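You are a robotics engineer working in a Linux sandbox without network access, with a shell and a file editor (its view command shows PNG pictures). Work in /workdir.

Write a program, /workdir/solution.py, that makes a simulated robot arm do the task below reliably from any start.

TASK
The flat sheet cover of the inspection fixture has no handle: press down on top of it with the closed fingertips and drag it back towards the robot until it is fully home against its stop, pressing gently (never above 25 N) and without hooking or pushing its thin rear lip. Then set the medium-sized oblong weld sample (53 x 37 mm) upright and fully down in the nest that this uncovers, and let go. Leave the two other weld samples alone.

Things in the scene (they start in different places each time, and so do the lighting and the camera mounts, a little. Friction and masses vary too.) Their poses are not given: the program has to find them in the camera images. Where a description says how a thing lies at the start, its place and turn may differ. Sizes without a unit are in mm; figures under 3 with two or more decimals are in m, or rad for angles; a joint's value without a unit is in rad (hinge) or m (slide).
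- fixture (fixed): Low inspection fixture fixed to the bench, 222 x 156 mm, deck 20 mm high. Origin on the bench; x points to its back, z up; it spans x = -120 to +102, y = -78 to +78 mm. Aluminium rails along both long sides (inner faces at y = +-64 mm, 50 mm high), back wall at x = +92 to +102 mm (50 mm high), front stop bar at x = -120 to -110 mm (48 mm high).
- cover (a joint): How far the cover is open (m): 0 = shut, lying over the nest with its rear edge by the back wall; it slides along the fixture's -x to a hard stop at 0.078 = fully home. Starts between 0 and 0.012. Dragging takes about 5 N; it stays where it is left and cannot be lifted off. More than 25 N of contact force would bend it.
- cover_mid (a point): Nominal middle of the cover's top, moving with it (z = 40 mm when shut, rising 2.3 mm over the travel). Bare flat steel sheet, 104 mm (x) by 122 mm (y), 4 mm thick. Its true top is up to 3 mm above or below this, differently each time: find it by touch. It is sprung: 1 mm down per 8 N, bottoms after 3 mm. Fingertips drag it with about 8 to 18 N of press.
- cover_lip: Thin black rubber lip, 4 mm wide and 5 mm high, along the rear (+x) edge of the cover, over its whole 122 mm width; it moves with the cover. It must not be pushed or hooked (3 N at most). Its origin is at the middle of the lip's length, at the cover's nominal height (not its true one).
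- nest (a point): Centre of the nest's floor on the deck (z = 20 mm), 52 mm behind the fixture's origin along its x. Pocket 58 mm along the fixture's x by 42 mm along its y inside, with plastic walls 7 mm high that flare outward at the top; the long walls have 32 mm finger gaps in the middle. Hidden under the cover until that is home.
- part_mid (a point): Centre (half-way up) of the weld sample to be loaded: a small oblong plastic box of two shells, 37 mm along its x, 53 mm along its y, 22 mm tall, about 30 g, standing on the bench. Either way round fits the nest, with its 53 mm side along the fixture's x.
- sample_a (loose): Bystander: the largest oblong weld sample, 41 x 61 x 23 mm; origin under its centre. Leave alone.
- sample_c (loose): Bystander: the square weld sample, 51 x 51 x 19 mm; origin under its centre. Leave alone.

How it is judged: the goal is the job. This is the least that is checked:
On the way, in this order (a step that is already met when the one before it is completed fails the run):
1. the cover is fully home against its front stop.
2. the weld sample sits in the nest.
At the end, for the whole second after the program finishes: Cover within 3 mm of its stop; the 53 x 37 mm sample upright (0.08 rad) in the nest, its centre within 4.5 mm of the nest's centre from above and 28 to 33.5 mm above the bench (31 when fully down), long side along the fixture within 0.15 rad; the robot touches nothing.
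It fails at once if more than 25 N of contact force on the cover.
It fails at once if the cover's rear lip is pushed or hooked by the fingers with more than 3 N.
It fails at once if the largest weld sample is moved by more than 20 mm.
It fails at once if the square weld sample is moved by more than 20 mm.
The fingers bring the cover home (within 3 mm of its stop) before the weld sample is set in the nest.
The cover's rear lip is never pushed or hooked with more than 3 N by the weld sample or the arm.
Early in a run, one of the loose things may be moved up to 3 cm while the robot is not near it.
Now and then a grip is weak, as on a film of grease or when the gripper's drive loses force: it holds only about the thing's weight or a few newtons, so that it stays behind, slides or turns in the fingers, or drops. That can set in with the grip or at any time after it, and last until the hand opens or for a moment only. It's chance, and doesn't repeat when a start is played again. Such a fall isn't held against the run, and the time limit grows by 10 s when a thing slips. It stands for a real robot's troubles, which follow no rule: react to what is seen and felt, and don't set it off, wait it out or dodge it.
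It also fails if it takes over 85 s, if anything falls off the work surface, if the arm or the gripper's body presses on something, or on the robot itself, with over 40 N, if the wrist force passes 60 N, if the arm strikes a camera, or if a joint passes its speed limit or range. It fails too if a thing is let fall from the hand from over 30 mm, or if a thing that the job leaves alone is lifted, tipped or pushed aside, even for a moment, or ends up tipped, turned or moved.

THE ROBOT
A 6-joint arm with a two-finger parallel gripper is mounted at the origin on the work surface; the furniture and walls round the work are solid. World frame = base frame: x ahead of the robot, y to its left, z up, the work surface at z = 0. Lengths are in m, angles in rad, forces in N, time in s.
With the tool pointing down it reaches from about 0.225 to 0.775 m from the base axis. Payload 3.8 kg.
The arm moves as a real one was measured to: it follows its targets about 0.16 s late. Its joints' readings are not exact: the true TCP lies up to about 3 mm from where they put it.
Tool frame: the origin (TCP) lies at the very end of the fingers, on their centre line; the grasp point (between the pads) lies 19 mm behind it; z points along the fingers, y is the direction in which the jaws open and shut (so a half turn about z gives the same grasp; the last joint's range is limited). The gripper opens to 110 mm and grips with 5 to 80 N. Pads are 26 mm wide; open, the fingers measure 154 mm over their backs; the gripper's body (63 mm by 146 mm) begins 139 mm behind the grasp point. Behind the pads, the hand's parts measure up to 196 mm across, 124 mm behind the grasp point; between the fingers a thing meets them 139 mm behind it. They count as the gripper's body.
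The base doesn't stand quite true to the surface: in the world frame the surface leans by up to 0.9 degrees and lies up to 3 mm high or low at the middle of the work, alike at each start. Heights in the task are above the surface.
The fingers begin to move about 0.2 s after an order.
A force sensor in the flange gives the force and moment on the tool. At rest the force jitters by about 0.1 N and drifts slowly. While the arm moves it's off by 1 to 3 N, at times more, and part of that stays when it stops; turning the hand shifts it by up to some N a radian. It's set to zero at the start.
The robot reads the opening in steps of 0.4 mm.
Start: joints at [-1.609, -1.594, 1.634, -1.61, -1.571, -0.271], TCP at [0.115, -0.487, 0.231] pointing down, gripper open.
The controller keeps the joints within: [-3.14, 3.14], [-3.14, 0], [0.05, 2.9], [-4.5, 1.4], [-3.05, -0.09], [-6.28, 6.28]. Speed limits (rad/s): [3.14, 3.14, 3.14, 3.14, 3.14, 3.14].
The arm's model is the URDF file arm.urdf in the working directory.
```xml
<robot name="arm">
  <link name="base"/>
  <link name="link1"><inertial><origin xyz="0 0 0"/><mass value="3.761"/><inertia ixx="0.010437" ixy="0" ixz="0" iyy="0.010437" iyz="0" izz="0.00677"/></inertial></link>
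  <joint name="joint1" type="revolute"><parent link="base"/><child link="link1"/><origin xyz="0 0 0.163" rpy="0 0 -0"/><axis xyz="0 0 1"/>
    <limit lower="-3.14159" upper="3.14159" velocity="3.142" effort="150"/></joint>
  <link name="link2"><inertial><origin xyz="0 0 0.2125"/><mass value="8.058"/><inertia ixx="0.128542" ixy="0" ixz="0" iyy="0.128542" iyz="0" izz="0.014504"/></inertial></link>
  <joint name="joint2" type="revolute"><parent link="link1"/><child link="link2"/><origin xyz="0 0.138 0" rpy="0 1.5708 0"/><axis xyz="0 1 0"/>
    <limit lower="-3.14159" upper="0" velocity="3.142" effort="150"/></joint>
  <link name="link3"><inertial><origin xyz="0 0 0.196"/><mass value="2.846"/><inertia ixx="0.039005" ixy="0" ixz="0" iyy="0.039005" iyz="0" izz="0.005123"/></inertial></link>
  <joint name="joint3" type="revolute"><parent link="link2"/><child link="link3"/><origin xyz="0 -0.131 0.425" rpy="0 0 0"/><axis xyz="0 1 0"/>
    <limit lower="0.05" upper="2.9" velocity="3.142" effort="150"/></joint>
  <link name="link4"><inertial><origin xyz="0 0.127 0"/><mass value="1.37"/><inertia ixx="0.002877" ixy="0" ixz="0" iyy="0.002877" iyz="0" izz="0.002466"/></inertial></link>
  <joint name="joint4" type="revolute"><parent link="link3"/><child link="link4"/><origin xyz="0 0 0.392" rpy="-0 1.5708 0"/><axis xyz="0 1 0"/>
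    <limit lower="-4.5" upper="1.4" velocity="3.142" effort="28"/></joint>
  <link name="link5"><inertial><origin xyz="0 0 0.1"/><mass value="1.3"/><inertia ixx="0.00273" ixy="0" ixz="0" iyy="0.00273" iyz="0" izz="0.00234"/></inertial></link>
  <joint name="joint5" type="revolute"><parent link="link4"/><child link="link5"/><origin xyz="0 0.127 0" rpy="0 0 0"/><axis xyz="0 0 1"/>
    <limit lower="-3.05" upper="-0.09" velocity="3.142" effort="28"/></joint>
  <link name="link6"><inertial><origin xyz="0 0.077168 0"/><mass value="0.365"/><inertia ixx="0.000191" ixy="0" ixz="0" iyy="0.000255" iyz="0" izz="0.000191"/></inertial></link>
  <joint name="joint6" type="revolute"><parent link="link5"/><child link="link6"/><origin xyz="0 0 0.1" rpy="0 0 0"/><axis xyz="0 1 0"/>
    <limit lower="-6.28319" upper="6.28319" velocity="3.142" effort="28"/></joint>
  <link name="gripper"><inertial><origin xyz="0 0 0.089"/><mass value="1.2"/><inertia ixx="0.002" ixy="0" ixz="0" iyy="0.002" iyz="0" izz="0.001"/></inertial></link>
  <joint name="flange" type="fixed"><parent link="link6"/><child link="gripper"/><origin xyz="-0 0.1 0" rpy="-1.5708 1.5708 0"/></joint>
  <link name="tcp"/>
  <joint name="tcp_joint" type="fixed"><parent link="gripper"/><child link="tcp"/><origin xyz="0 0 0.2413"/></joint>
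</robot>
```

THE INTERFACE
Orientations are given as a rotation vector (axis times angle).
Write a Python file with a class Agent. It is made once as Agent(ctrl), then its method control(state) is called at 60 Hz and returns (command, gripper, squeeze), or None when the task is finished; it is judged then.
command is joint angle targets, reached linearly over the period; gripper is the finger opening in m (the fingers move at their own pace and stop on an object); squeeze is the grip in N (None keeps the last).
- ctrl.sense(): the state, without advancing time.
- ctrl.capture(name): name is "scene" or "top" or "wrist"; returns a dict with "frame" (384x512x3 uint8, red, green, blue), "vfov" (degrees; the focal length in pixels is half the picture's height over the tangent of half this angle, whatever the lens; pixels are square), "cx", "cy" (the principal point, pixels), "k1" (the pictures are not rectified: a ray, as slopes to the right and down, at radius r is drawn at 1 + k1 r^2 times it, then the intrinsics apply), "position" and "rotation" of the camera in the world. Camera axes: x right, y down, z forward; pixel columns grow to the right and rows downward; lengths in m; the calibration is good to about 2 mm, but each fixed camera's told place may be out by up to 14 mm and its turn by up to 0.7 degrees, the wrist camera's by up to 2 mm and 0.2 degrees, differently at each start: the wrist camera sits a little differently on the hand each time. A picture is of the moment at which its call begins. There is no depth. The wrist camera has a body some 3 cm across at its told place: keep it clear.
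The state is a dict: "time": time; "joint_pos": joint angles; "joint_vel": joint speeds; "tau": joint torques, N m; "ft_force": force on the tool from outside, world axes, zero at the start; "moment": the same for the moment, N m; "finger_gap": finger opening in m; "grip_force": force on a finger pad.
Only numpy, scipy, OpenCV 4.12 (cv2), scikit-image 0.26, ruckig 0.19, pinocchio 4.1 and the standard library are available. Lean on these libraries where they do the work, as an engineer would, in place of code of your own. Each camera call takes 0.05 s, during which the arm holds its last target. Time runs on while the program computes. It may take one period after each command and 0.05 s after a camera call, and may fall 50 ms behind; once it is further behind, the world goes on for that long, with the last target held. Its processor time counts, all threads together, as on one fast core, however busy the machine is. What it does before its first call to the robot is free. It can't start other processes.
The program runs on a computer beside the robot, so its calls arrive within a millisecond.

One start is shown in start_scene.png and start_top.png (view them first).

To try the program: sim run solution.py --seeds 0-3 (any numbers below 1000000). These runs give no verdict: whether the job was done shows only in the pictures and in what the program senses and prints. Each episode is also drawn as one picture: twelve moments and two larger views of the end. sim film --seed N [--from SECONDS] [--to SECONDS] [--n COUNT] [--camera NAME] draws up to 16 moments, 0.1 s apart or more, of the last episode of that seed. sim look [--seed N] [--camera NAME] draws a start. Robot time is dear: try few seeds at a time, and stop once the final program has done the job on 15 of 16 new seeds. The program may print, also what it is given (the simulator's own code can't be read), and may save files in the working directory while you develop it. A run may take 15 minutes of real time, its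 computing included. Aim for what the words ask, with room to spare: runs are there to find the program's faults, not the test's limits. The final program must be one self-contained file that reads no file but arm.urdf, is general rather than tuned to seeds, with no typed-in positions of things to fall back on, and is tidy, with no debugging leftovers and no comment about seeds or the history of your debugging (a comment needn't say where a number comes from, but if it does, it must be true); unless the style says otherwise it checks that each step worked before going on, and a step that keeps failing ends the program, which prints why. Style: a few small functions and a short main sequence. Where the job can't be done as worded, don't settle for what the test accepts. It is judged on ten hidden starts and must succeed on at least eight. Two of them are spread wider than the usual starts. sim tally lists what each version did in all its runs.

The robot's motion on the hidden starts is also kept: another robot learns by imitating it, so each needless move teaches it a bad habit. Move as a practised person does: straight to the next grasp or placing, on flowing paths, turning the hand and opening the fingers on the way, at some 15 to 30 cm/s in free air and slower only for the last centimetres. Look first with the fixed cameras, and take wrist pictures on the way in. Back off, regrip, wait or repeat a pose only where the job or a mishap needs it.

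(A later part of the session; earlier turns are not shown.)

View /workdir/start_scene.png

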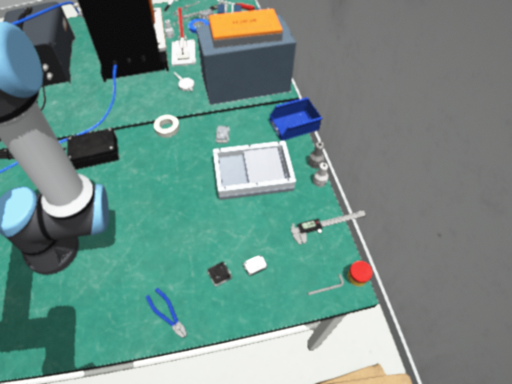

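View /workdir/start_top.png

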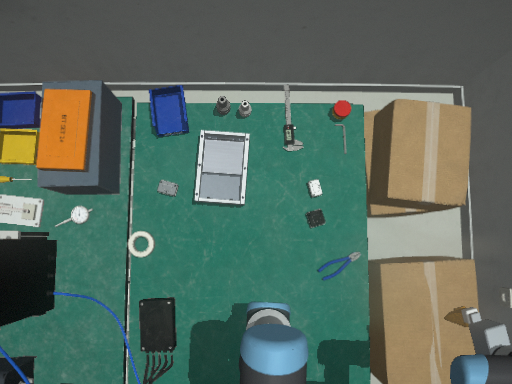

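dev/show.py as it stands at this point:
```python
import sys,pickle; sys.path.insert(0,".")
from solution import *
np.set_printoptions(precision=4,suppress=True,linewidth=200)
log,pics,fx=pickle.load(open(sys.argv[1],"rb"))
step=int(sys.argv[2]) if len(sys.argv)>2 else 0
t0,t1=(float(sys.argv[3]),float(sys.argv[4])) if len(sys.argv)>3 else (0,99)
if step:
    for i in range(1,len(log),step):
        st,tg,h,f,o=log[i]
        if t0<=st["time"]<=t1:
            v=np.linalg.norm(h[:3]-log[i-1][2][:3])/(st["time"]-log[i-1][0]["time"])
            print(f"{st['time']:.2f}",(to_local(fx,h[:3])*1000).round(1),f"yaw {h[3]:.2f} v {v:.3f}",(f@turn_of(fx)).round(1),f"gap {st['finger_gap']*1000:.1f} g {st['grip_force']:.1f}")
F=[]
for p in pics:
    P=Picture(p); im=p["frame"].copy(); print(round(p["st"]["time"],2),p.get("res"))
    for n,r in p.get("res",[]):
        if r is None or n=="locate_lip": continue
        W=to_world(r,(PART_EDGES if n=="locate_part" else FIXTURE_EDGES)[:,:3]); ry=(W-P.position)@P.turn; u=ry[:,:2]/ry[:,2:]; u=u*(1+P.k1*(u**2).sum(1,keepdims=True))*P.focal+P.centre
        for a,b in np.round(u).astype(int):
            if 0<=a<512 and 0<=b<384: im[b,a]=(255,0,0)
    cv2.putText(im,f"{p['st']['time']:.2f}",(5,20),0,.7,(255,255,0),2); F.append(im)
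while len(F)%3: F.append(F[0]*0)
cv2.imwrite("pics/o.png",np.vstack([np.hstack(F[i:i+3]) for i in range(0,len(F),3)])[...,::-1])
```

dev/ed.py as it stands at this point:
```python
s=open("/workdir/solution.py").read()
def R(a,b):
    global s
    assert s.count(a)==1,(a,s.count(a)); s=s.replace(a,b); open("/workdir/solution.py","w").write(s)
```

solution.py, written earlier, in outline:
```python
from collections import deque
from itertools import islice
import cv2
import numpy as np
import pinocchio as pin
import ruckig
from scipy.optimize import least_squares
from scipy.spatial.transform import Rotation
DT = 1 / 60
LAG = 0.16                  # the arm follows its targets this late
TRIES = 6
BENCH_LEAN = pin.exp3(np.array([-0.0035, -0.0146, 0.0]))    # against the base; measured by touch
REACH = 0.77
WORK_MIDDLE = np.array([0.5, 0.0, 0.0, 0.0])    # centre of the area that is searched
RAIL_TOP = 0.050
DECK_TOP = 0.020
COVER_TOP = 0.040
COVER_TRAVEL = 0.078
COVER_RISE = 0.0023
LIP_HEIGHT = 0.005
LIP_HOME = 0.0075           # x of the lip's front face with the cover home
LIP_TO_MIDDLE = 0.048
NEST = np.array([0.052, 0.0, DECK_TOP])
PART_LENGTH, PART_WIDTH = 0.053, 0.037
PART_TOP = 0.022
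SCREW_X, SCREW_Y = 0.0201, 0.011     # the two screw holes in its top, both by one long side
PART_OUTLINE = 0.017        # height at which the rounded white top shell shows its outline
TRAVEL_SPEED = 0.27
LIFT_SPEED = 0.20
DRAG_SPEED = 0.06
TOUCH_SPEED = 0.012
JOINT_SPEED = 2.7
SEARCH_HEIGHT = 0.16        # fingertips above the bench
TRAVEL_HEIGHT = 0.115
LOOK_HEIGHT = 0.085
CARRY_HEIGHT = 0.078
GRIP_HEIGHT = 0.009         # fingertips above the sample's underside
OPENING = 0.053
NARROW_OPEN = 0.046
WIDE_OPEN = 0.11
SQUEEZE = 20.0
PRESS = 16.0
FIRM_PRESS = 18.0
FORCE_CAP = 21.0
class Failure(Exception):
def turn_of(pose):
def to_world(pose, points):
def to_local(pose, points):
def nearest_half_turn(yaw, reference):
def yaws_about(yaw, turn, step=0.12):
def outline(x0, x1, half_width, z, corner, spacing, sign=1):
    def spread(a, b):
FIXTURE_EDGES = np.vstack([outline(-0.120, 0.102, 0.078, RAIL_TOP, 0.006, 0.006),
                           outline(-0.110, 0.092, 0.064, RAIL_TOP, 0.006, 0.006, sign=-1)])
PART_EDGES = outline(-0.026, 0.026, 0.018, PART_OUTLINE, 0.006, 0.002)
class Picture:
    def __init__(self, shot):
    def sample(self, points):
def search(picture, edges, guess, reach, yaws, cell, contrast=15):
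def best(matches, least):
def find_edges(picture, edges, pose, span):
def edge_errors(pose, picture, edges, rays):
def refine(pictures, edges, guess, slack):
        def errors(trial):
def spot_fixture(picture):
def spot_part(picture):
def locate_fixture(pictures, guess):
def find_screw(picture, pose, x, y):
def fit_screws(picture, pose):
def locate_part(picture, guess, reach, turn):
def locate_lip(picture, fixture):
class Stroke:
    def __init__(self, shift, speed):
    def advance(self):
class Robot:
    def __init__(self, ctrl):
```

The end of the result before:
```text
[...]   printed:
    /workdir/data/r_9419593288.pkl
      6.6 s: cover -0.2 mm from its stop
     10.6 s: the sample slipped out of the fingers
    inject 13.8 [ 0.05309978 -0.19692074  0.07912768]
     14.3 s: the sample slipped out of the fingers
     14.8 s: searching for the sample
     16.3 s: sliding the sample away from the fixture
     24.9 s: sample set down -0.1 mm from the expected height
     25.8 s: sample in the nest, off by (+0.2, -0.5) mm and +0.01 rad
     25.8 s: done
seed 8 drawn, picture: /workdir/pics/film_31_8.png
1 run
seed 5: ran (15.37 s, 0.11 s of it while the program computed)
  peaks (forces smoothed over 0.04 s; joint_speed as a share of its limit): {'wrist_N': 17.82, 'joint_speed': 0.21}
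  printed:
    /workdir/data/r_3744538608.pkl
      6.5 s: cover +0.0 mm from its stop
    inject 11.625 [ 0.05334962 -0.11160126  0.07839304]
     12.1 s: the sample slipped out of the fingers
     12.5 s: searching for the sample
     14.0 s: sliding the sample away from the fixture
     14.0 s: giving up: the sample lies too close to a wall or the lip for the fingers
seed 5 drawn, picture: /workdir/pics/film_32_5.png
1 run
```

```bash
cd /workdir; python3 dev/show.py data/r_9419593288.pkl 9 14.2 23 | head -64
```

View /workdir/pics/film_32_5.png

```text
14.33 [ 53.4 -53.7  80. ] yaw 0.15 v 0.256 [7.7 1.2 0.6] gap 15.0 g 0.0
14.48 [ 53.1 -25.8  80.8] yaw 0.15 v 0.106 [ 7.1  3.1 -0.4] gap 0.8 g 0.0
14.63 [ 53.2 -25.4  83.9] yaw 0.15 v 0.066 [ 7.1  2.1 -0.3] gap 43.1 g 0.0
14.78 [ 53.4 -39.6  84.9] yaw 0.15 v 0.100 [ 7.1  1.2 -0.8] gap 52.7 g 0.0
14.98 [ 53.5 -50.7  85.1] yaw 0.15 v 0.022 [ 6.7  1.  -0.3] gap 53.1 g 0.0
15.13 [ 53.4 -52.1  89.2] yaw 0.15 v 0.059 [ 6.9  1.  -0.9] gap 72.8 g 0.0
15.28 [ 53.7 -52.4 106.1] yaw 0.15 v 0.154 [ 7.4  1.6 -1.6] gap 107.8 g 0.0
15.43 [ 54.4 -52.7 132. ] yaw 0.15 v 0.172 [7.1 1.1 0.1] gap 109.7 g 0.0
15.63 [ 54.8 -52.8 155.3] yaw 0.15 v 0.075 [6.9 1.1 1.1] gap 110.1 g 0.0
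15.78 [ 54.7 -53.1 158.9] yaw 0.15 v 0.008 [7.1 0.7 0.1] gap 110.1 g 0.0
15.93 [ 54.9 -59.5 153.2] yaw 0.15 v 0.112 [7.2 1.9 1.2] gap 110.1 g 0.0
16.08 [ 55.3 -77.8 133.2] yaw 0.15 v 0.225 [6.7 0.4 0.3] gap 110.1 g 0.0
16.23 [ 55.1 -98.1 107.2] yaw 0.15 v 0.196 [ 6.9 -0.3 -0.3] gap 110.1 g 0.0
16.43 [  54.7 -108.8   88.1] yaw 0.14 v 0.046 [ 6.6  0.7 -0.8] gap 110.1 g 0.0
16.58 [  54.8 -109.9   85.5] yaw 0.13 v 0.008 [6.6 0.6 0.2] gap 105.1 g 0.0
16.73 [  54.9 -110.    85. ] yaw 0.06 v 0.001 [6.6 1.  0.4] gap 71.6 g 0.0
16.88 [  54.9 -110.    85. ] yaw -0.11 v 0.001 [ 5.9  0.3 -0. ] gap 69.3 g 0.0
17.03 [  55.  -109.9   85. ] yaw -0.33 v 0.003 [ 4.4 -0.7  1. ] gap 68.9 g 0.0
17.18 [  55.1 -109.9   85. ] yaw -0.56 v 0.000 [ 2.8 -0.2  1. ] gap 68.9 g 0.0
17.33 [  55.2 -109.8   85. ] yaw -0.80 v 0.001 [ 1.7 -0.5  0.7] gap 68.9 g 0.0
17.48 [  55.3 -109.8   85. ] yaw -1.04 v 0.003 [-2.2 -0.5 -0.6] gap 68.9 g 0.0
17.63 [  55.4 -109.7   83.8] yaw -1.24 v 0.023 [-3.4  0.9  0.5] gap 68.9 g 0.0
17.78 [  55.5 -109.7   74. ] yaw -1.37 v 0.099 [-3.7  1.8  0.2] gap 68.9 g 0.0
17.93 [  55.2 -109.6   56.5] yaw -1.41 v 0.125 [-4.2  0.9 -0.4] gap 68.9 g 0.0
18.08 [  54.9 -109.4   37.4] yaw -1.42 v 0.131 [-3.4  1.4 -0.3] gap 68.9 g 0.0
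18.23 [  54.5 -109.3   19.6] yaw -1.42 v 0.101 [-3.6  0.7 -1.2] gap 68.9 g 0.0
18.38 [  54.2 -109.2   11. ] yaw -1.42 v 0.030 [-3.9  1.5 -0.8] gap 68.9 g 0.0
18.53 [  54.3 -109.2    9.3] yaw -1.42 v 0.004 [-4.   1.3 -0.2] gap 68.9 g 0.0
18.68 [  54.4 -109.3    9.1] yaw -1.42 v 0.005 [-4.3  1.5  0.9] gap 50.8 g 20.0
18.83 [  54.4 -110.4    9.1] yaw -1.42 v 0.022 [-4.   2.5  0. ] gap 50.8 g 20.0
18.98 [  54.3 -119.5    9.3] yaw -1.42 v 0.088 [-4.   2.2 -0.5] gap 50.8 g 20.0
19.13 [  54.4 -132.5    9.7] yaw -1.42 v 0.070 [-4.3  0.6 -0.5] gap 50.8 g 20.0
19.28 [  54.3 -138.1    9.9] yaw -1.42 v 0.016 [-4.1  1.7 -0.9] gap 50.8 g 20.0
19.43 [  54.3 -139.1   10. ] yaw -1.42 v 0.003 [-4.1  1.7 -0.6] gap 50.8 g 20.0
19.58 [  54.3 -139.2   10. ] yaw -1.42 v 0.001 [-4.2  1.9 -0.6] gap 61.2 g 0.0
19.73 [  54.2 -139.2   11.2] yaw -1.42 v 0.022 [-4.3  2.  -0.8] gap 62.0 g 0.0
19.88 [  54.3 -139.3   21.7] yaw -1.42 v 0.114 [-4.3  1.7 -1.5] gap 62.0 g 0.0
20.03 [  54.9 -139.5   45.2] yaw -1.42 v 0.178 [-3.9  1.7 -0.7] gap 62.0 g 0.0
20.18 [  55.6 -139.7   69.6] yaw -1.42 v 0.135 [-3.8  1.3  0. ] gap 62.0 g 0.0
20.33 [  55.7 -139.7   81.9] yaw -1.37 v 0.042 [-4.1  0.6  0.3] gap 53.5 g 0.0
20.48 [  55.5 -139.5   84.5] yaw -1.23 v 0.008 [-4.   1.2 -0.9] gap 53.1 g 0.0
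20.63 [  55.4 -139.2   84.9] yaw -1.02 v 0.004 [-1.8  0.  -0.5] gap 53.1 g 0.0
20.78 [  55.4 -139.    85. ] yaw -0.79 v 0.003 [-1.1 -0.2 -1.2] gap 53.1 g 0.0
20.93 [  55.4 -138.7   85. ] yaw -0.55 v 0.004 [ 0.7 -0.3 -1. ] gap 53.1 g 0.0
21.08 [  55.4 -138.4   85. ] yaw -0.32 v 0.002 [ 1.5  0.2 -0.6] gap 53.1 g 0.0
21.28 [  55.4 -138.1   85. ] yaw -0.04 v 0.003 [2.4 0.1 0. ] gap 53.1 g 0.0
21.43 [  55.  -138.3   83.8] yaw 0.08 v 0.023 [3.  1.3 0.6] gap 53.1 g 0.0
21.58 [  54.4 -138.4   74.1] yaw 0.14 v 0.098 [2.2 1.  1.3] gap 53.1 g 0.0
21.73 [  53.9 -138.3   56.5] yaw 0.15 v 0.127 [2.7 1.4 0.7] gap 53.1 g 0.0
21.88 [  53.6 -138.3   37.4] yaw 0.16 v 0.130 [2.4 1.3 1. ] gap 53.1 g 0.0
22.03 [  53.2 -138.1   19.6] yaw 0.16 v 0.102 [ 3.4  1.2 -0.2] gap 53.1 g 0.0
22.18 [  53. -138.   11.] yaw 0.16 v 0.029 [2.9 0.9 0.1] gap 53.1 g 0.0
22.33 [  53.  -138.     9.3] yaw 0.16 v 0.004 [2.9 1.5 0.4] gap 53.1 g 0.0
22.53 [  53.1 -138.     9.1] yaw 0.16 v 0.003 [2.8 1.8 1.4] gap 35.0 g 20.0
22.68 [  52.9 -138.    10.2] yaw 0.16 v 0.023 [ 3.   1.7 -0.6] gap 35.0 g 20.0
22.83 [  53.  -138.    20.7] yaw 0.16 v 0.112 [ 2.7  0.9 -1.6] gap 35.0 g 20.0
22.98 [  53.6 -137.7   43.4] yaw 0.16 v 0.170 [ 3.6  1.1 -0.8] gap 35.0 g 20.0
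0.0 None
3.07 [('locate_fixture', array([ 0.5315,  0.1553, -0.0033,  0.1592]))]
3.75 [('locate_fixture', array([ 0.5303,  0.1544, -0.0017,  0.1579])), ('locate_lip', array(0.079))]
6.63 [('locate_lip', array(0.0073))]
6.68 None
8.87 [('locate_part', array([ 0.5684, -0.243 ,  0.0002, -1.05  ]))]
10.12 [('locate_part', array([ 0.5681, -0.2421,  0.0002, -1.0438]))]
```

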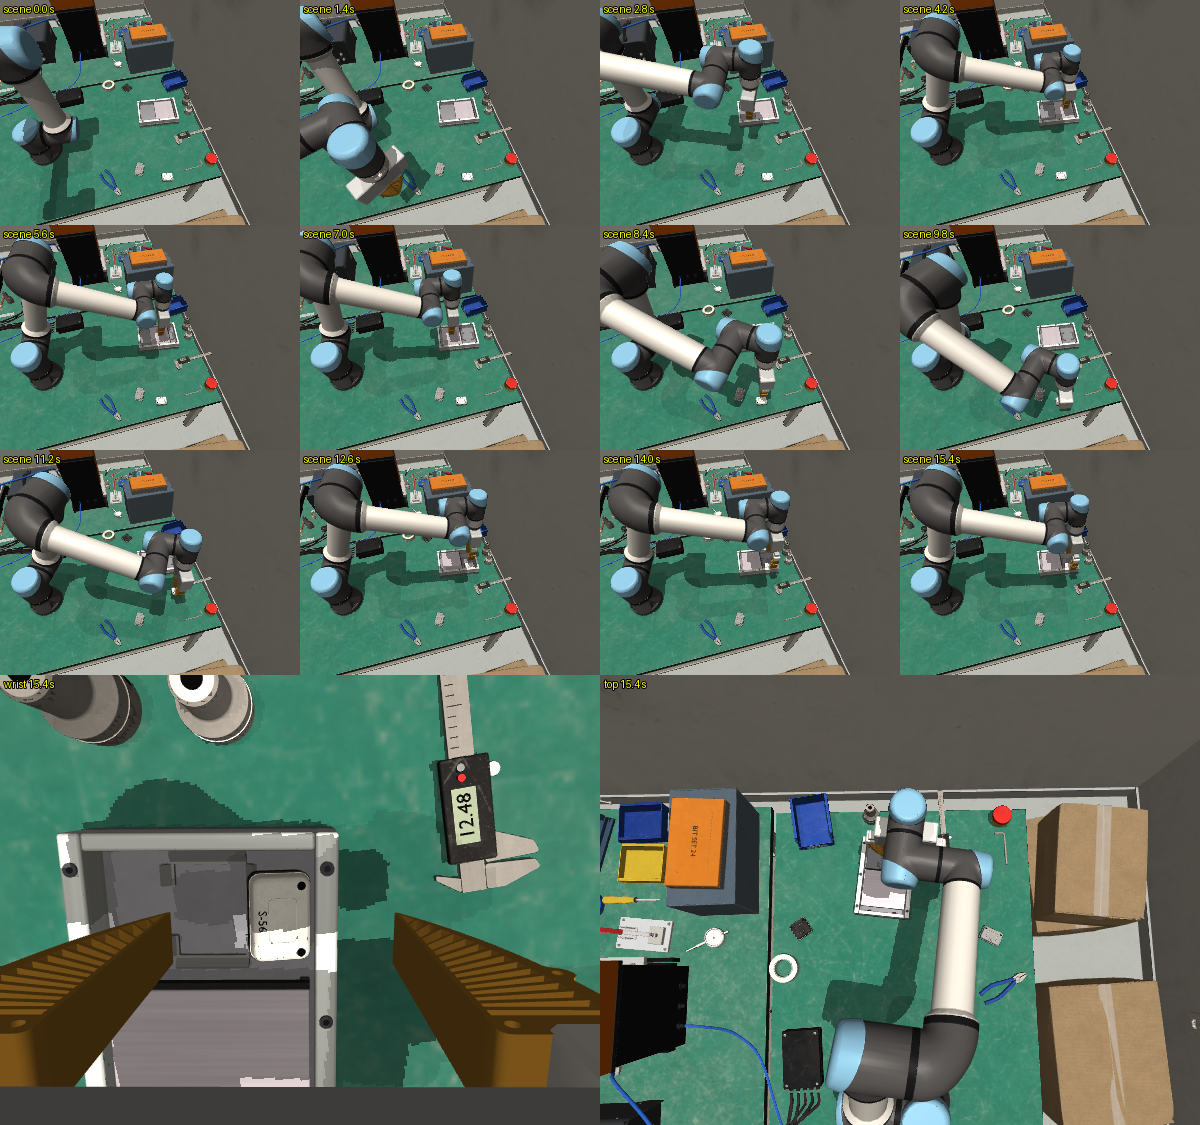

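```bash
cd /workdir; PYTHONPATH=dev python3 - <<'E'
import ed
from ed import R
R("    def let_go(self, width=PART_WIDTH):\n",'    def let_go(self):\n        """Open the fingers and start upwards; the sample is taken to be under the hand."""\n')
R('''        robot.opening = NARROW_OPEN + width - PART_WIDTH
        yield from until(lambda: not self.holding(width), 1.0)
''','''        robot.opening = max(NARROW_OPEN, robot.state["finger_gap"] + 0.011)
        yield from until(lambda: robot.state["grip_force"] < 0.1, 1.0)
''')
R("self.let_go(PART_LENGTH)","self.let_go()")
R("        if self.opening_for(self.part, PART_WIDTH) is None:","        if not self.support(self.part) and self.opening_for(self.part, PART_WIDTH) is None:")
R('''        for distance in (0.10, 0.04, 0.002):
''','''        yield from until(lambda: to_local(self.fixture, robot.hand[:3])[0] > BACK_WALL_IN_VIEW)
        for distance in (0.10, 0.04, 0.002):
''')
R("GRIP_HEIGHT = 0.009","BACK_WALL_IN_VIEW = -0.015  # fixture x of the hand from which the wrist camera sees that wall\nGRIP_HEIGHT = 0.009")
R("share.mean(axis=1).min() > 0.2 else","share.mean(axis=1).min() > 0.3 else")
E
python3 - <<'E'
import sys,glob,pickle; sys.path.insert(0,".")
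from solution import *
np.set_printoptions(precision=3,suppress=True)
log,pics=pickle.load(open("data/ex.pkl","rb")); fx=spot_fixture(Picture(pics[0]))
for i in (1,2,3,9,10): print(i,locate_fixture([Picture(pics[i])],fx))
S=[]
for f in glob.glob("data/r_*.pkl"):
    log,pics,fx=pickle.load(open(f,"rb"))
    for p in pics[1:3]: S.append(refine([Picture(p)],FIXTURE_EDGES,fx,(.01,.01,.01,.1))[1].mean(1))
print(np.min(S,0))
E
sim run solution.py --seeds 100-103
```

```text
1 None
2 [ 0.562  0.07  -0.003  0.248]
3 [ 0.563  0.07  -0.002  0.249]
9 None
10 None
[0.467 0.464]
seed 100: ran (15.22 s, 0.08 s of it while the program computed)
  peaks (forces smoothed over 0.04 s; joint_speed as a share of its limit): {'wrist_N': 18.21, 'joint_speed': 0.23}
  printed:
      6.2 s: cover -0.5 mm from its stop
     12.9 s: sample set down -4.0 mm from the expected height
     13.9 s: sample in the nest, off by (-0.2, -0.1) mm and +0.00 rad
     13.9 s: done
seed 101: ran (14.99 s, 0.09 s of it while the program computed)
  peaks (forces smoothed over 0.04 s; joint_speed as a share of its limit): {'wrist_N': 18.11, 'joint_speed': 0.36}
  printed:
      6.5 s: cover +0.0 mm from its stop
     12.7 s: sample set down -0.6 mm from the expected height
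     13.6 s: sample in the nest, off by (+0.5, -0.4) mm and +0.01 rad
     13.6 s: done
seed 102: ran (14.32 s, 0.12 s of it while the program computed)
  peaks (forces smoothed over 0.04 s; joint_speed as a share of its limit): {'wrist_N': 17.73, 'joint_speed': 0.31}
  printed:
      6.2 s: cover +0.0 mm from its stop
     12.1 s: sample set down -0.3 mm from the expected height
     13.0 s: sample in the nest, off by (+0.5, -0.2) mm and -0.01 rad
     13.0 s: done
seed 103: ran (13.99 s, 0.23 s of it while the program computed)
  peaks (forces smoothed over 0.04 s; joint_speed as a share of its limit): {'wrist_N': 17.99, 'joint_speed': 0.59}
  printed:
      5.9 s: cover +0.3 mm from its stop
     11.7 s: sample set down -0.5 mm from the expected height
     12.6 s: sample in the nest, off by (+0.3, -0.5) mm and +0.01 rad
     12.6 s: done
seed 100 drawn, picture: /workdir/pics/film_36_100.png
seed 101 drawn, picture: /workdir/pics/film_36_101.png
seed 102 drawn, picture: /workdir/pics/film_36_102.png
seed 103 drawn, picture: /workdir/pics/film_36_103.png
4 run
```

```bash
cd /workdir; sed -n '1,470p' solution.py; wc -l solution.py; awk 'length>105' solution.py
```

View /workdir/pics/film_36_100.png

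```text
"""Drag the fixture's cover home with the fingertips, then load the weld sample into the nest.

The top camera finds the things roughly, and wrist pictures taken on the way in refine them.
The job is written as generators: each `yield` lets one control period pass.

Poses are (x, y, z, yaw). A thing's origin is underneath it, and it leans with the bench.
The hand always points down, with the wrist camera ahead of it at its yaw.
"""
from collections import deque
from itertools import islice

import cv2
import numpy as np
import pinocchio as pin
import ruckig
from scipy.optimize import least_squares
from scipy.spatial.transform import Rotation

cv2.setNumThreads(1)

DT = 1 / 60
LAG = 0.16                  # the arm follows its targets this late
TRIES = 6
BENCH_LEAN = pin.exp3(np.array([-0.0035, -0.0146, 0.0]))    # against the base; measured by touch
REACH = 0.77
WORK_MIDDLE = np.array([0.5, 0.0, 0.0, 0.0])    # centre of the area that is searched

# Fixture and sample, in their own frames (m).
RAIL_TOP = 0.050
DECK_TOP = 0.020
COVER_TOP = 0.040
COVER_TRAVEL = 0.078
COVER_RISE = 0.0023
LIP_HEIGHT = 0.005
LIP_HOME = 0.0075           # x of the lip's front face with the cover home
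LIP_TO_MIDDLE = 0.048
NEST = np.array([0.052, 0.0, DECK_TOP])
PART_LENGTH, PART_WIDTH = 0.053, 0.037
PART_TOP = 0.022
SCREW_X, SCREW_Y = 0.0201, 0.011     # the two screw holes in its top, both by one long side
PART_OUTLINE = 0.017        # height at which the rounded white top shell shows its outline

# Motion (m, m/s, N).
TRAVEL_SPEED = 0.27
LIFT_SPEED = 0.20
DRAG_SPEED = 0.06
TOUCH_SPEED = 0.012
JOINT_SPEED = 2.7
SEARCH_HEIGHT = 0.16        # fingertips above the bench
TRAVEL_HEIGHT = 0.115
LOOK_HEIGHT = 0.085
CARRY_HEIGHT = 0.078
BACK_WALL_IN_VIEW = -0.015  # fixture x of the hand from which the wrist camera sees that wall
GRIP_HEIGHT = 0.009         # fingertips above the sample's underside
OPENING = 0.053
NARROW_OPEN = 0.046
WIDE_OPEN = 0.11
SQUEEZE = 20.0
PRESS = 16.0
FIRM_PRESS = 18.0
FORCE_CAP = 21.0


class Failure(Exception):
    """The job cannot go on."""


# ---------------------------------------------------------------- geometry

def turn_of(pose):
    return BENCH_LEAN @ pin.rpy.rpyToMatrix(0.0, 0.0, pose[3])


def to_world(pose, points):
    return np.asarray(points) @ turn_of(pose).T + pose[:3]


def to_local(pose, points):
    return (np.asarray(points) - pose[:3]) @ turn_of(pose)


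def nearest_half_turn(yaw, reference):
    return yaw + np.pi * np.round((reference - yaw) / np.pi)


def yaws_about(yaw, turn, step=0.12):
    count = round(turn / step)
    return yaw + step * np.arange(-count, count + 1)


def outline(x0, x1, half_width, z, corner, spacing, sign=1):
    """Edge points (x, y, z, normal) of a rectangle; normals point from bright to dark."""
    def spread(a, b):
        return np.linspace(a + corner, b - corner, round((b - a - 2 * corner) / spacing) + 1)
    sides = [(x, s * half_width, z, 0, s * sign, 0) for s in (-1, 1) for x in spread(x0, x1)]
    ends = [(x, y, z, s * sign, 0, 0) for x, s in ((x0, -1), (x1, 1))
            for y in spread(-half_width, half_width)]
    return np.array(sides + ends)


FIXTURE_EDGES = np.vstack([outline(-0.120, 0.102, 0.078, RAIL_TOP, 0.006, 0.006),
                           outline(-0.110, 0.092, 0.064, RAIL_TOP, 0.006, 0.006, sign=-1)])
FIXTURE_EDGES[FIXTURE_EDGES[:, 0] < -0.109, 2] = 0.048                  # the stop bar is lower
FIXTURE_EDGES[:, :3] -= 0.0006 * FIXTURE_EDGES[:, 3:] + (0, 0, 0.001)   # the edges are chamfered
PART_EDGES = outline(-0.026, 0.026, 0.018, PART_OUTLINE, 0.006, 0.002)


# ---------------------------------------------------------------- vision

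class Picture:
    """A calibrated picture, kept as whiteness: the mat and the fingers come out dark."""

    def __init__(self, shot):
        red, green, blue = cv2.split(shot["frame"])
        self.white = cv2.min(cv2.min(red, green), blue).astype(np.float32)
        self.position = np.asarray(shot["position"])
        self.turn = Rotation.from_rotvec(shot["rotation"]).as_matrix()
        self.focal = self.white.shape[0] / 2 / np.tan(np.radians(shot["vfov"]) / 2)
        self.centre = np.array([shot["cx"], shot["cy"]])
        self.k1 = shot["k1"]

    def sample(self, points):
        """Whiteness at a 2-D array of world points; NaN outside the picture."""
        rays = (points - self.position) @ self.turn
        slopes = rays[..., :2] / rays[..., 2:]
        slopes *= 1 + self.k1 * (slopes ** 2).sum(-1, keepdims=True)
        pixels = (slopes * self.focal + self.centre).astype(np.float32)
        return cv2.remap(self.white, pixels, None, cv2.INTER_LINEAR, borderValue=np.nan)


def search(picture, edges, guess, reach, yaws, cell, contrast=15):
    """Match an outline's edge directions near `guess`; yields (pose, score), best first.

    An edge whose whiteness falls by `contrast` per cell counts half.
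    """
    half = int(np.ceil(np.linalg.norm(edges[:, :2], axis=1).max() / cell))
    counts = half + (np.broadcast_to(reach, 2) / cell).astype(int)
    x, y = np.meshgrid(*(at + np.arange(-n, n + 1) * cell for at, n in zip(guess, counts)))
    plan = picture.sample(np.dstack([x, y, np.full_like(x, guess[2] + edges[0, 2])]))
    plan = cv2.GaussianBlur(plan, (3, 3), 0.7)
    slope = np.nan_to_num(np.dstack([cv2.Sobel(plan, -1, 1, 0), cv2.Sobel(plan, -1, 0, 1)]) / 8)
    slope /= np.linalg.norm(slope, axis=2, keepdims=True) + contrast
    scores = []
    for yaw in yaws:
        turn = pin.rpy.rpyToMatrix(0.0, 0.0, yaw)[:2, :2]
        columns, rows = np.round(edges[:, :2] @ turn.T / cell + half).astype(int).T
        template = np.zeros((2 * half + 1, 2 * half + 1, 2), np.float32)
        np.add.at(template, (rows, columns), -edges[:, 3:5] @ turn.T / len(edges))
        scores.append(cv2.matchTemplate(slope, template, cv2.TM_CCORR))
    scores = np.array(scores)
    while scores.max() > 0:
        k, row, column = np.unravel_index(scores.argmax(), scores.shape)
        yield np.array([x[0, column + half], y[row + half, 0], guess[2], yaws[k]]), scores.max()
        scores[:, max(row - 3, 0):row + 4, max(column - 3, 0):column + 4] = 0


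def best(matches, least):
    """The first match's pose if it scores at least `least`, otherwise None."""
    pose, score = next(matches, (None, 0.0))
    return pose if score >= least else None


def find_edges(picture, edges, pose, span):
    """The steepest fall in whiteness across each model edge: (edges seen, rays to them)."""
    steps = np.linspace(-span, span, 25)
    points = to_world(pose, edges[:, None, :3] + steps[:, None] * edges[:, None, 3:])
    profiles = picture.sample(points)
    fall = cv2.GaussianBlur(np.nan_to_num(-np.gradient(profiles, steps, axis=1)), (7, 1), 1.5)
    peak = fall.argmax(axis=1)
    seen = (fall.max(axis=1) > 6000) & (peak > 0) & (peak < len(steps) - 1)
    seen &= np.isfinite(profiles).all(axis=1)
    return edges[seen], points[seen, peak[seen]] - picture.position


def edge_errors(pose, picture, edges, rays):
    """How far each ray passes from its model edge, in mm."""
    eye, rays = to_local(pose, picture.position), rays @ turn_of(pose)
    hits = eye + rays * ((edges[:, 2] - eye[2]) / rays[:, 2])[:, None]
    return 1000 * ((hits - edges[:, :3]) * edges[:, 3:]).sum(axis=1)


def refine(pictures, edges, guess, slack):
    """Fit a pose to the edges in the pictures, within about `slack` of `guess`.

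    Also returns the share of edge points seen in the newest picture, by the way they face:
    [[-x, +x], [-y, +y]].
    """
    pose = guess
    for span in (0.005, 0.0025):
        found = [(picture, *find_edges(picture, edges, pose, span)) for picture in pictures]

        def errors(trial):
            misses = np.concatenate([edge_errors(trial, *view) for view in found])
            return np.r_[np.arcsinh(misses * 2) / 2, (trial - guess) / slack]

        pose = least_squares(errors, pose, x_scale=0.001, ftol=1e-4, max_nfev=10).x
    seen = found[-1][1]
    return pose, np.array([[np.sum(seen[:, axis] == way) / np.sum(edges[:, axis] == way)
                            for way in (-1, 1)] for axis in (3, 4)])


def spot_fixture(picture):
    """The fixture's rough pose, anywhere in front of the robot with its back away from it."""
    yaws = yaws_about(0.0, 0.9, step=0.06)
    pose = best(search(picture, FIXTURE_EDGES, WORK_MIDDLE, (0.22, 0.3), yaws, 0.004), 0.3)
    if pose is None:
        raise Failure("the top camera does not show the fixture")
    return pose


def spot_part(picture):
    """The sample's rough pose: the whitest oblong of its size within the arm's reach."""
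    yaws = yaws_about(0.0, np.pi / 2, step=0.175)
    matches = search(picture, PART_EDGES, WORK_MIDDLE, (0.27, 0.4), yaws, 0.003, contrast=60)
    pose = best((match for match in matches if np.hypot(*match[0][:2]) < REACH), 0.25)
    if pose is None:
        raise Failure("the top camera does not show the sample")
    return pose


def locate_fixture(pictures, guess):
    """The fixture's pose from wrist pictures, or None."""
    if len(pictures) == 1:
        yaws = yaws_about(guess[3], 0.06, step=0.02)
        guess = best(search(pictures[0], FIXTURE_EDGES, guess, 0.05, yaws, 0.002), 0.2)
        if guess is None:
            return None
    pose, share = refine(pictures, FIXTURE_EDGES, guess, slack=(0.01, 0.01, 0.01, 0.1))
    return pose if share.mean(axis=1).min() > 0.3 else None


def find_screw(picture, pose, x, y):
    """The dark round hole within 5 mm of (x, y) on the sample's top, in its frame, or None."""
    cell, half = 0.00025, 12
    steps = np.arange(-half - 20, half + 21) * cell
    u, v = np.meshgrid(x + steps, y + steps)
    patch = picture.sample(to_world(pose, np.dstack([u, v, np.full_like(u, PART_TOP)])))
    hole = cv2.circle(np.ones((2 * half + 1, 2 * half + 1), np.float32), (half, half), 9, 0, -1)
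    likeness = cv2.matchTemplate(np.log(np.nan_to_num(patch) + 10), hole, cv2.TM_CCOEFF_NORMED)
    _, score, _, (column, row) = cv2.minMaxLoc(likeness)
    return np.array([u[0, column + half], v[row + half, 0]]) if score > 0.75 else None


def fit_screws(picture, pose):
    """The sample's pose from its two screw holes, or None."""
    for side in (-1, 1):
        rear, fore = (find_screw(picture, pose, x, side * SCREW_Y) for x in (-SCREW_X, SCREW_X))
        if rear is None or fore is None or abs(np.linalg.norm(fore - rear) - 2 * SCREW_X) > 0.0025:
            continue
        twist = np.arctan2(*(fore - rear)[::-1])
        centre = (rear + fore) / 2 - side * SCREW_Y * np.array([-np.sin(twist), np.cos(twist)])
        return np.r_[to_world(pose, [*centre, 0.0]), pose[3] + twist]
    return None


def locate_part(picture, guess, reach, turn):
    """The sample's pose within `reach` and `turn` of `guess` and at its height, or None.

    Shadows can mimic an end of its outline, so the screw holes decide when they are in view.
    """
    found = search(picture, PART_EDGES, guess, reach, yaws_about(guess[3], turn), 0.002)
    matches = [match for match, _ in islice(found, 4)]
    for match in matches:
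        pose = fit_screws(picture, match)
        if pose is not None:
            return pose
    if not matches:
        return None
    pose, share = refine([picture], PART_EDGES, matches[0], slack=(0.01, 0.01, 1e-5, 1.0))
    return pose if share.min() > 0.5 and share.mean() > 0.85 else None


def locate_lip(picture, fixture):
    """Fixture x of the black lip's front face: the sharpest darkening behind the cover."""
    x = np.arange(LIP_HOME - 0.010, LIP_HOME + COVER_TRAVEL + 0.008, 0.00025)
    y = np.r_[-0.052:-0.030:12j, 0.030:0.052:12j]
    x, y = np.meshgrid(x, y)
    z = COVER_TOP + LIP_HEIGHT + COVER_RISE * (1 - (x - LIP_HOME) / COVER_TRAVEL)
    profile = picture.sample(to_world(fixture, np.dstack([x, y, z])))
    profile = np.log(np.median(np.nan_to_num(profile, nan=255), axis=0) + 1)
    darkening = np.convolve(profile, np.r_[-np.ones(12), np.ones(12)] / 12, "valid")
    if darkening.max() < 0.3:
        raise Failure("the cover's lip cannot be seen")
    return x[0, darkening.argmax() + 12]


# ---------------------------------------------------------------- motion

class Stroke:
    """A straight, jerk-limited shift of the hand. Strokes that overlap add up to a curve."""

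    def __init__(self, shift, speed):
        length = max(np.linalg.norm(shift[:3]), 0.17 * abs(shift[3]), 1e-5)
        plan = ruckig.InputParameter(1)
        plan.target_position = [length]
        plan.max_velocity, plan.max_acceleration, plan.max_jerk = [speed], [0.8], [6.0]
        self.profile = ruckig.Trajectory(1)
        ruckig.Ruckig(1).calculate(plan, self.profile)
        self.direction, self.length = shift / length, length
        self.time_left, self.rest = self.profile.duration, shift

    def advance(self):
        self.time_left = max(self.time_left - DT, 0.0)
        done = self.profile.at_time(self.profile.duration - self.time_left)[0][0]
        before, self.rest = self.rest, self.direction * (self.length - done)
        return before - self.rest


class Robot:
    """The arm, gripper and sensors, steered by strokes plus a drift velocity."""

    def __init__(self, ctrl):
        self.model = pin.buildModelFromUrdf("arm.urdf")
        self.data = self.model.createData()
        self.tcp = self.model.getFrameId("tcp")
        self.ctrl = ctrl
        self.forces = deque(maxlen=20)
        self.read(ctrl.sense())
        self.joints = np.array(self.state["joint_pos"])
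        self.target = self.hand.copy()
        self.opening = self.state["finger_gap"]
        self.strokes = []
        self.velocity, self.drift = np.zeros(4), np.zeros(4)
        self.zero_force()

    def placement(self, joints):
        pin.framesForwardKinematics(self.model, self.data, np.asarray(joints))
        return self.data.oMf[self.tcp]

    def read(self, state):
        self.state = state
        self.forces.append(np.array(state["ft_force"]))
        tool = self.placement(state["joint_pos"])
        self.hand = np.r_[tool.translation, np.arctan2(-tool.rotation[1, 0], -tool.rotation[0, 0])]

    def zero_force(self):
        self.bias = np.mean(self.forces, axis=0)

    def force(self):
        return np.mean(list(self.forces)[-2:], axis=0) - self.bias

    def look(self, camera="wrist"):
        self.read(self.ctrl.sense())
        return Picture(self.ctrl.capture(camera))

    def goal(self):
        return self.target + sum(stroke.rest for stroke in self.strokes)

    def distance_left(self):
        return np.linalg.norm((self.goal() - self.hand)[:2])

    def fingers_arrived(self):
        return abs(self.state["finger_gap"] - self.opening) < 0.003

    def time_left(self):
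        return max((stroke.time_left for stroke in self.strokes), default=0.0)

    def shift(self, shift, speed=TRAVEL_SPEED):
        self.strokes.append(Stroke(np.asarray(shift, float), speed))
        return self.strokes[-1]

    def move_over(self, xy, yaw):
        goal = self.goal()
        return self.shift(np.r_[xy[:2], goal[2], yaw] - goal)

    def move_to_height(self, z, speed=LIFT_SPEED):
        return self.shift([0, 0, z - self.goal()[2], 0], speed)

    def halt(self):
        """Coast to rest, but take back at once any descent that the arm has not made yet."""
        self.strokes, self.drift = [], self.velocity.copy()
        self.drift[2] = max(self.drift[2], 0.0)
        self.target[2] = max(self.target[2], self.hand[2])

    def step(self):
        """Advance one period; returns the joint targets. The drift dies away unless renewed."""
        self.velocity = self.drift + sum(stroke.advance() for stroke in self.strokes) / DT
        self.target = self.target + self.velocity * DT
        self.strokes = [stroke for stroke in self.strokes if stroke.time_left > 0]
        self.drift = 0.75 * self.drift
        turn = pin.rpy.rpyToMatrix(0.0, np.pi, self.target[3])
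        joints = self.joints
        for _ in range(2):
            tool = self.placement(joints)
            error = np.r_[self.target[:3] - tool.translation, pin.log3(turn @ tool.rotation.T)]
            jacobian = pin.computeFrameJacobian(self.model, self.data, joints, self.tcp,
                                                pin.LOCAL_WORLD_ALIGNED)
            joints = joints + np.linalg.solve(jacobian, error)
        change = joints - self.joints
        self.joints = self.joints + change / max(1.0, np.abs(change).max() / (JOINT_SPEED * DT))
        return self.joints


def until(condition, limit=6.0):
    """Let periods pass until the condition holds or `limit` seconds are up; says which."""
    for _ in range(round(limit / DT)):
        if condition():
            return True
        yield
    return False


def settle(robot, tolerance):
    yield from until(lambda: np.linalg.norm((robot.goal() - robot.hand)[:3]) < tolerance)


# ---------------------------------------------------------------- the job

class Job:
    def __init__(self, robot):
        self.robot = robot
        self.fixture = self.part = None
        self.lip = LIP_HOME + COVER_TRAVEL
        self.views = []                 # wrist pictures of the fixture
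        self.top_error = np.zeros(4)    # how far the top camera misplaces things

    def run(self):
        overview = self.robot.look("top")
        self.fixture, self.part = spot_fixture(overview), spot_part(overview)
        yield from self.reach_cover()
        yield from self.retry(self.drag_cover, "the cover does not come home")
        yield from self.retry(self.load_part, "the sample does not get into the nest")

    def retry(self, step, complaint):
        for _ in range(TRIES):
            if (yield from step()):
                return
        raise Failure(complaint)

    def note(self, text):
        print(f"{self.robot.state['time']:5.1f} s: {text}")

    def height(self, z, above):
        """World height of a point `z` above the bench, over the point `above`."""
        return to_world(self.fixture, np.r_[to_local(self.fixture, above[:3])[:2], z])[2]

    def rise(self, z, clear):
        """Start towards `z` above the bench, and return once the target is higher than `clear`."""
        robot = self.robot
        robot.move_to_height(self.height(z, robot.hand))
        yield from until(lambda: robot.target[2] > self.height(clear, robot.hand))

    def bear_down(self, force):
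        """One period of force control: sinks at touch speed when free, rests at `force`."""
        felt = self.robot.force()
        excess = max(felt[2] / force - 1, (np.linalg.norm(felt) - FORCE_CAP) / 10)
        self.robot.drift[2] = TOUCH_SPEED * np.clip(excess, -1, 1)

    # The cover.

    def see_fixture(self, picture):
        pose = locate_fixture(self.views[-2:] + [picture], self.fixture)
        if pose is None:
            return False
        self.top_error[:2] += self.fixture[:2] - pose[:2]
        self.part[:2] -= self.fixture[:2] - pose[:2]
        self.views.append(picture)
        self.fixture = pose
        return True

    def cover_middle(self):
        opened = LIP_HOME + COVER_TRAVEL - self.lip
        z = COVER_TOP + COVER_RISE * opened / COVER_TRAVEL
        return to_world(self.fixture, [self.lip - LIP_TO_MIDDLE, 0.0, z])

    def reach_cover(self):
        """Travel to the cover with the fingers closing, finding the fixture on the way in."""
        robot = self.robot
        robot.opening = 0.0
        robot.shift(np.r_[self.cover_middle()[:2], SEARCH_HEIGHT, self.fixture[3]] - robot.goal())
750 solution.py
```

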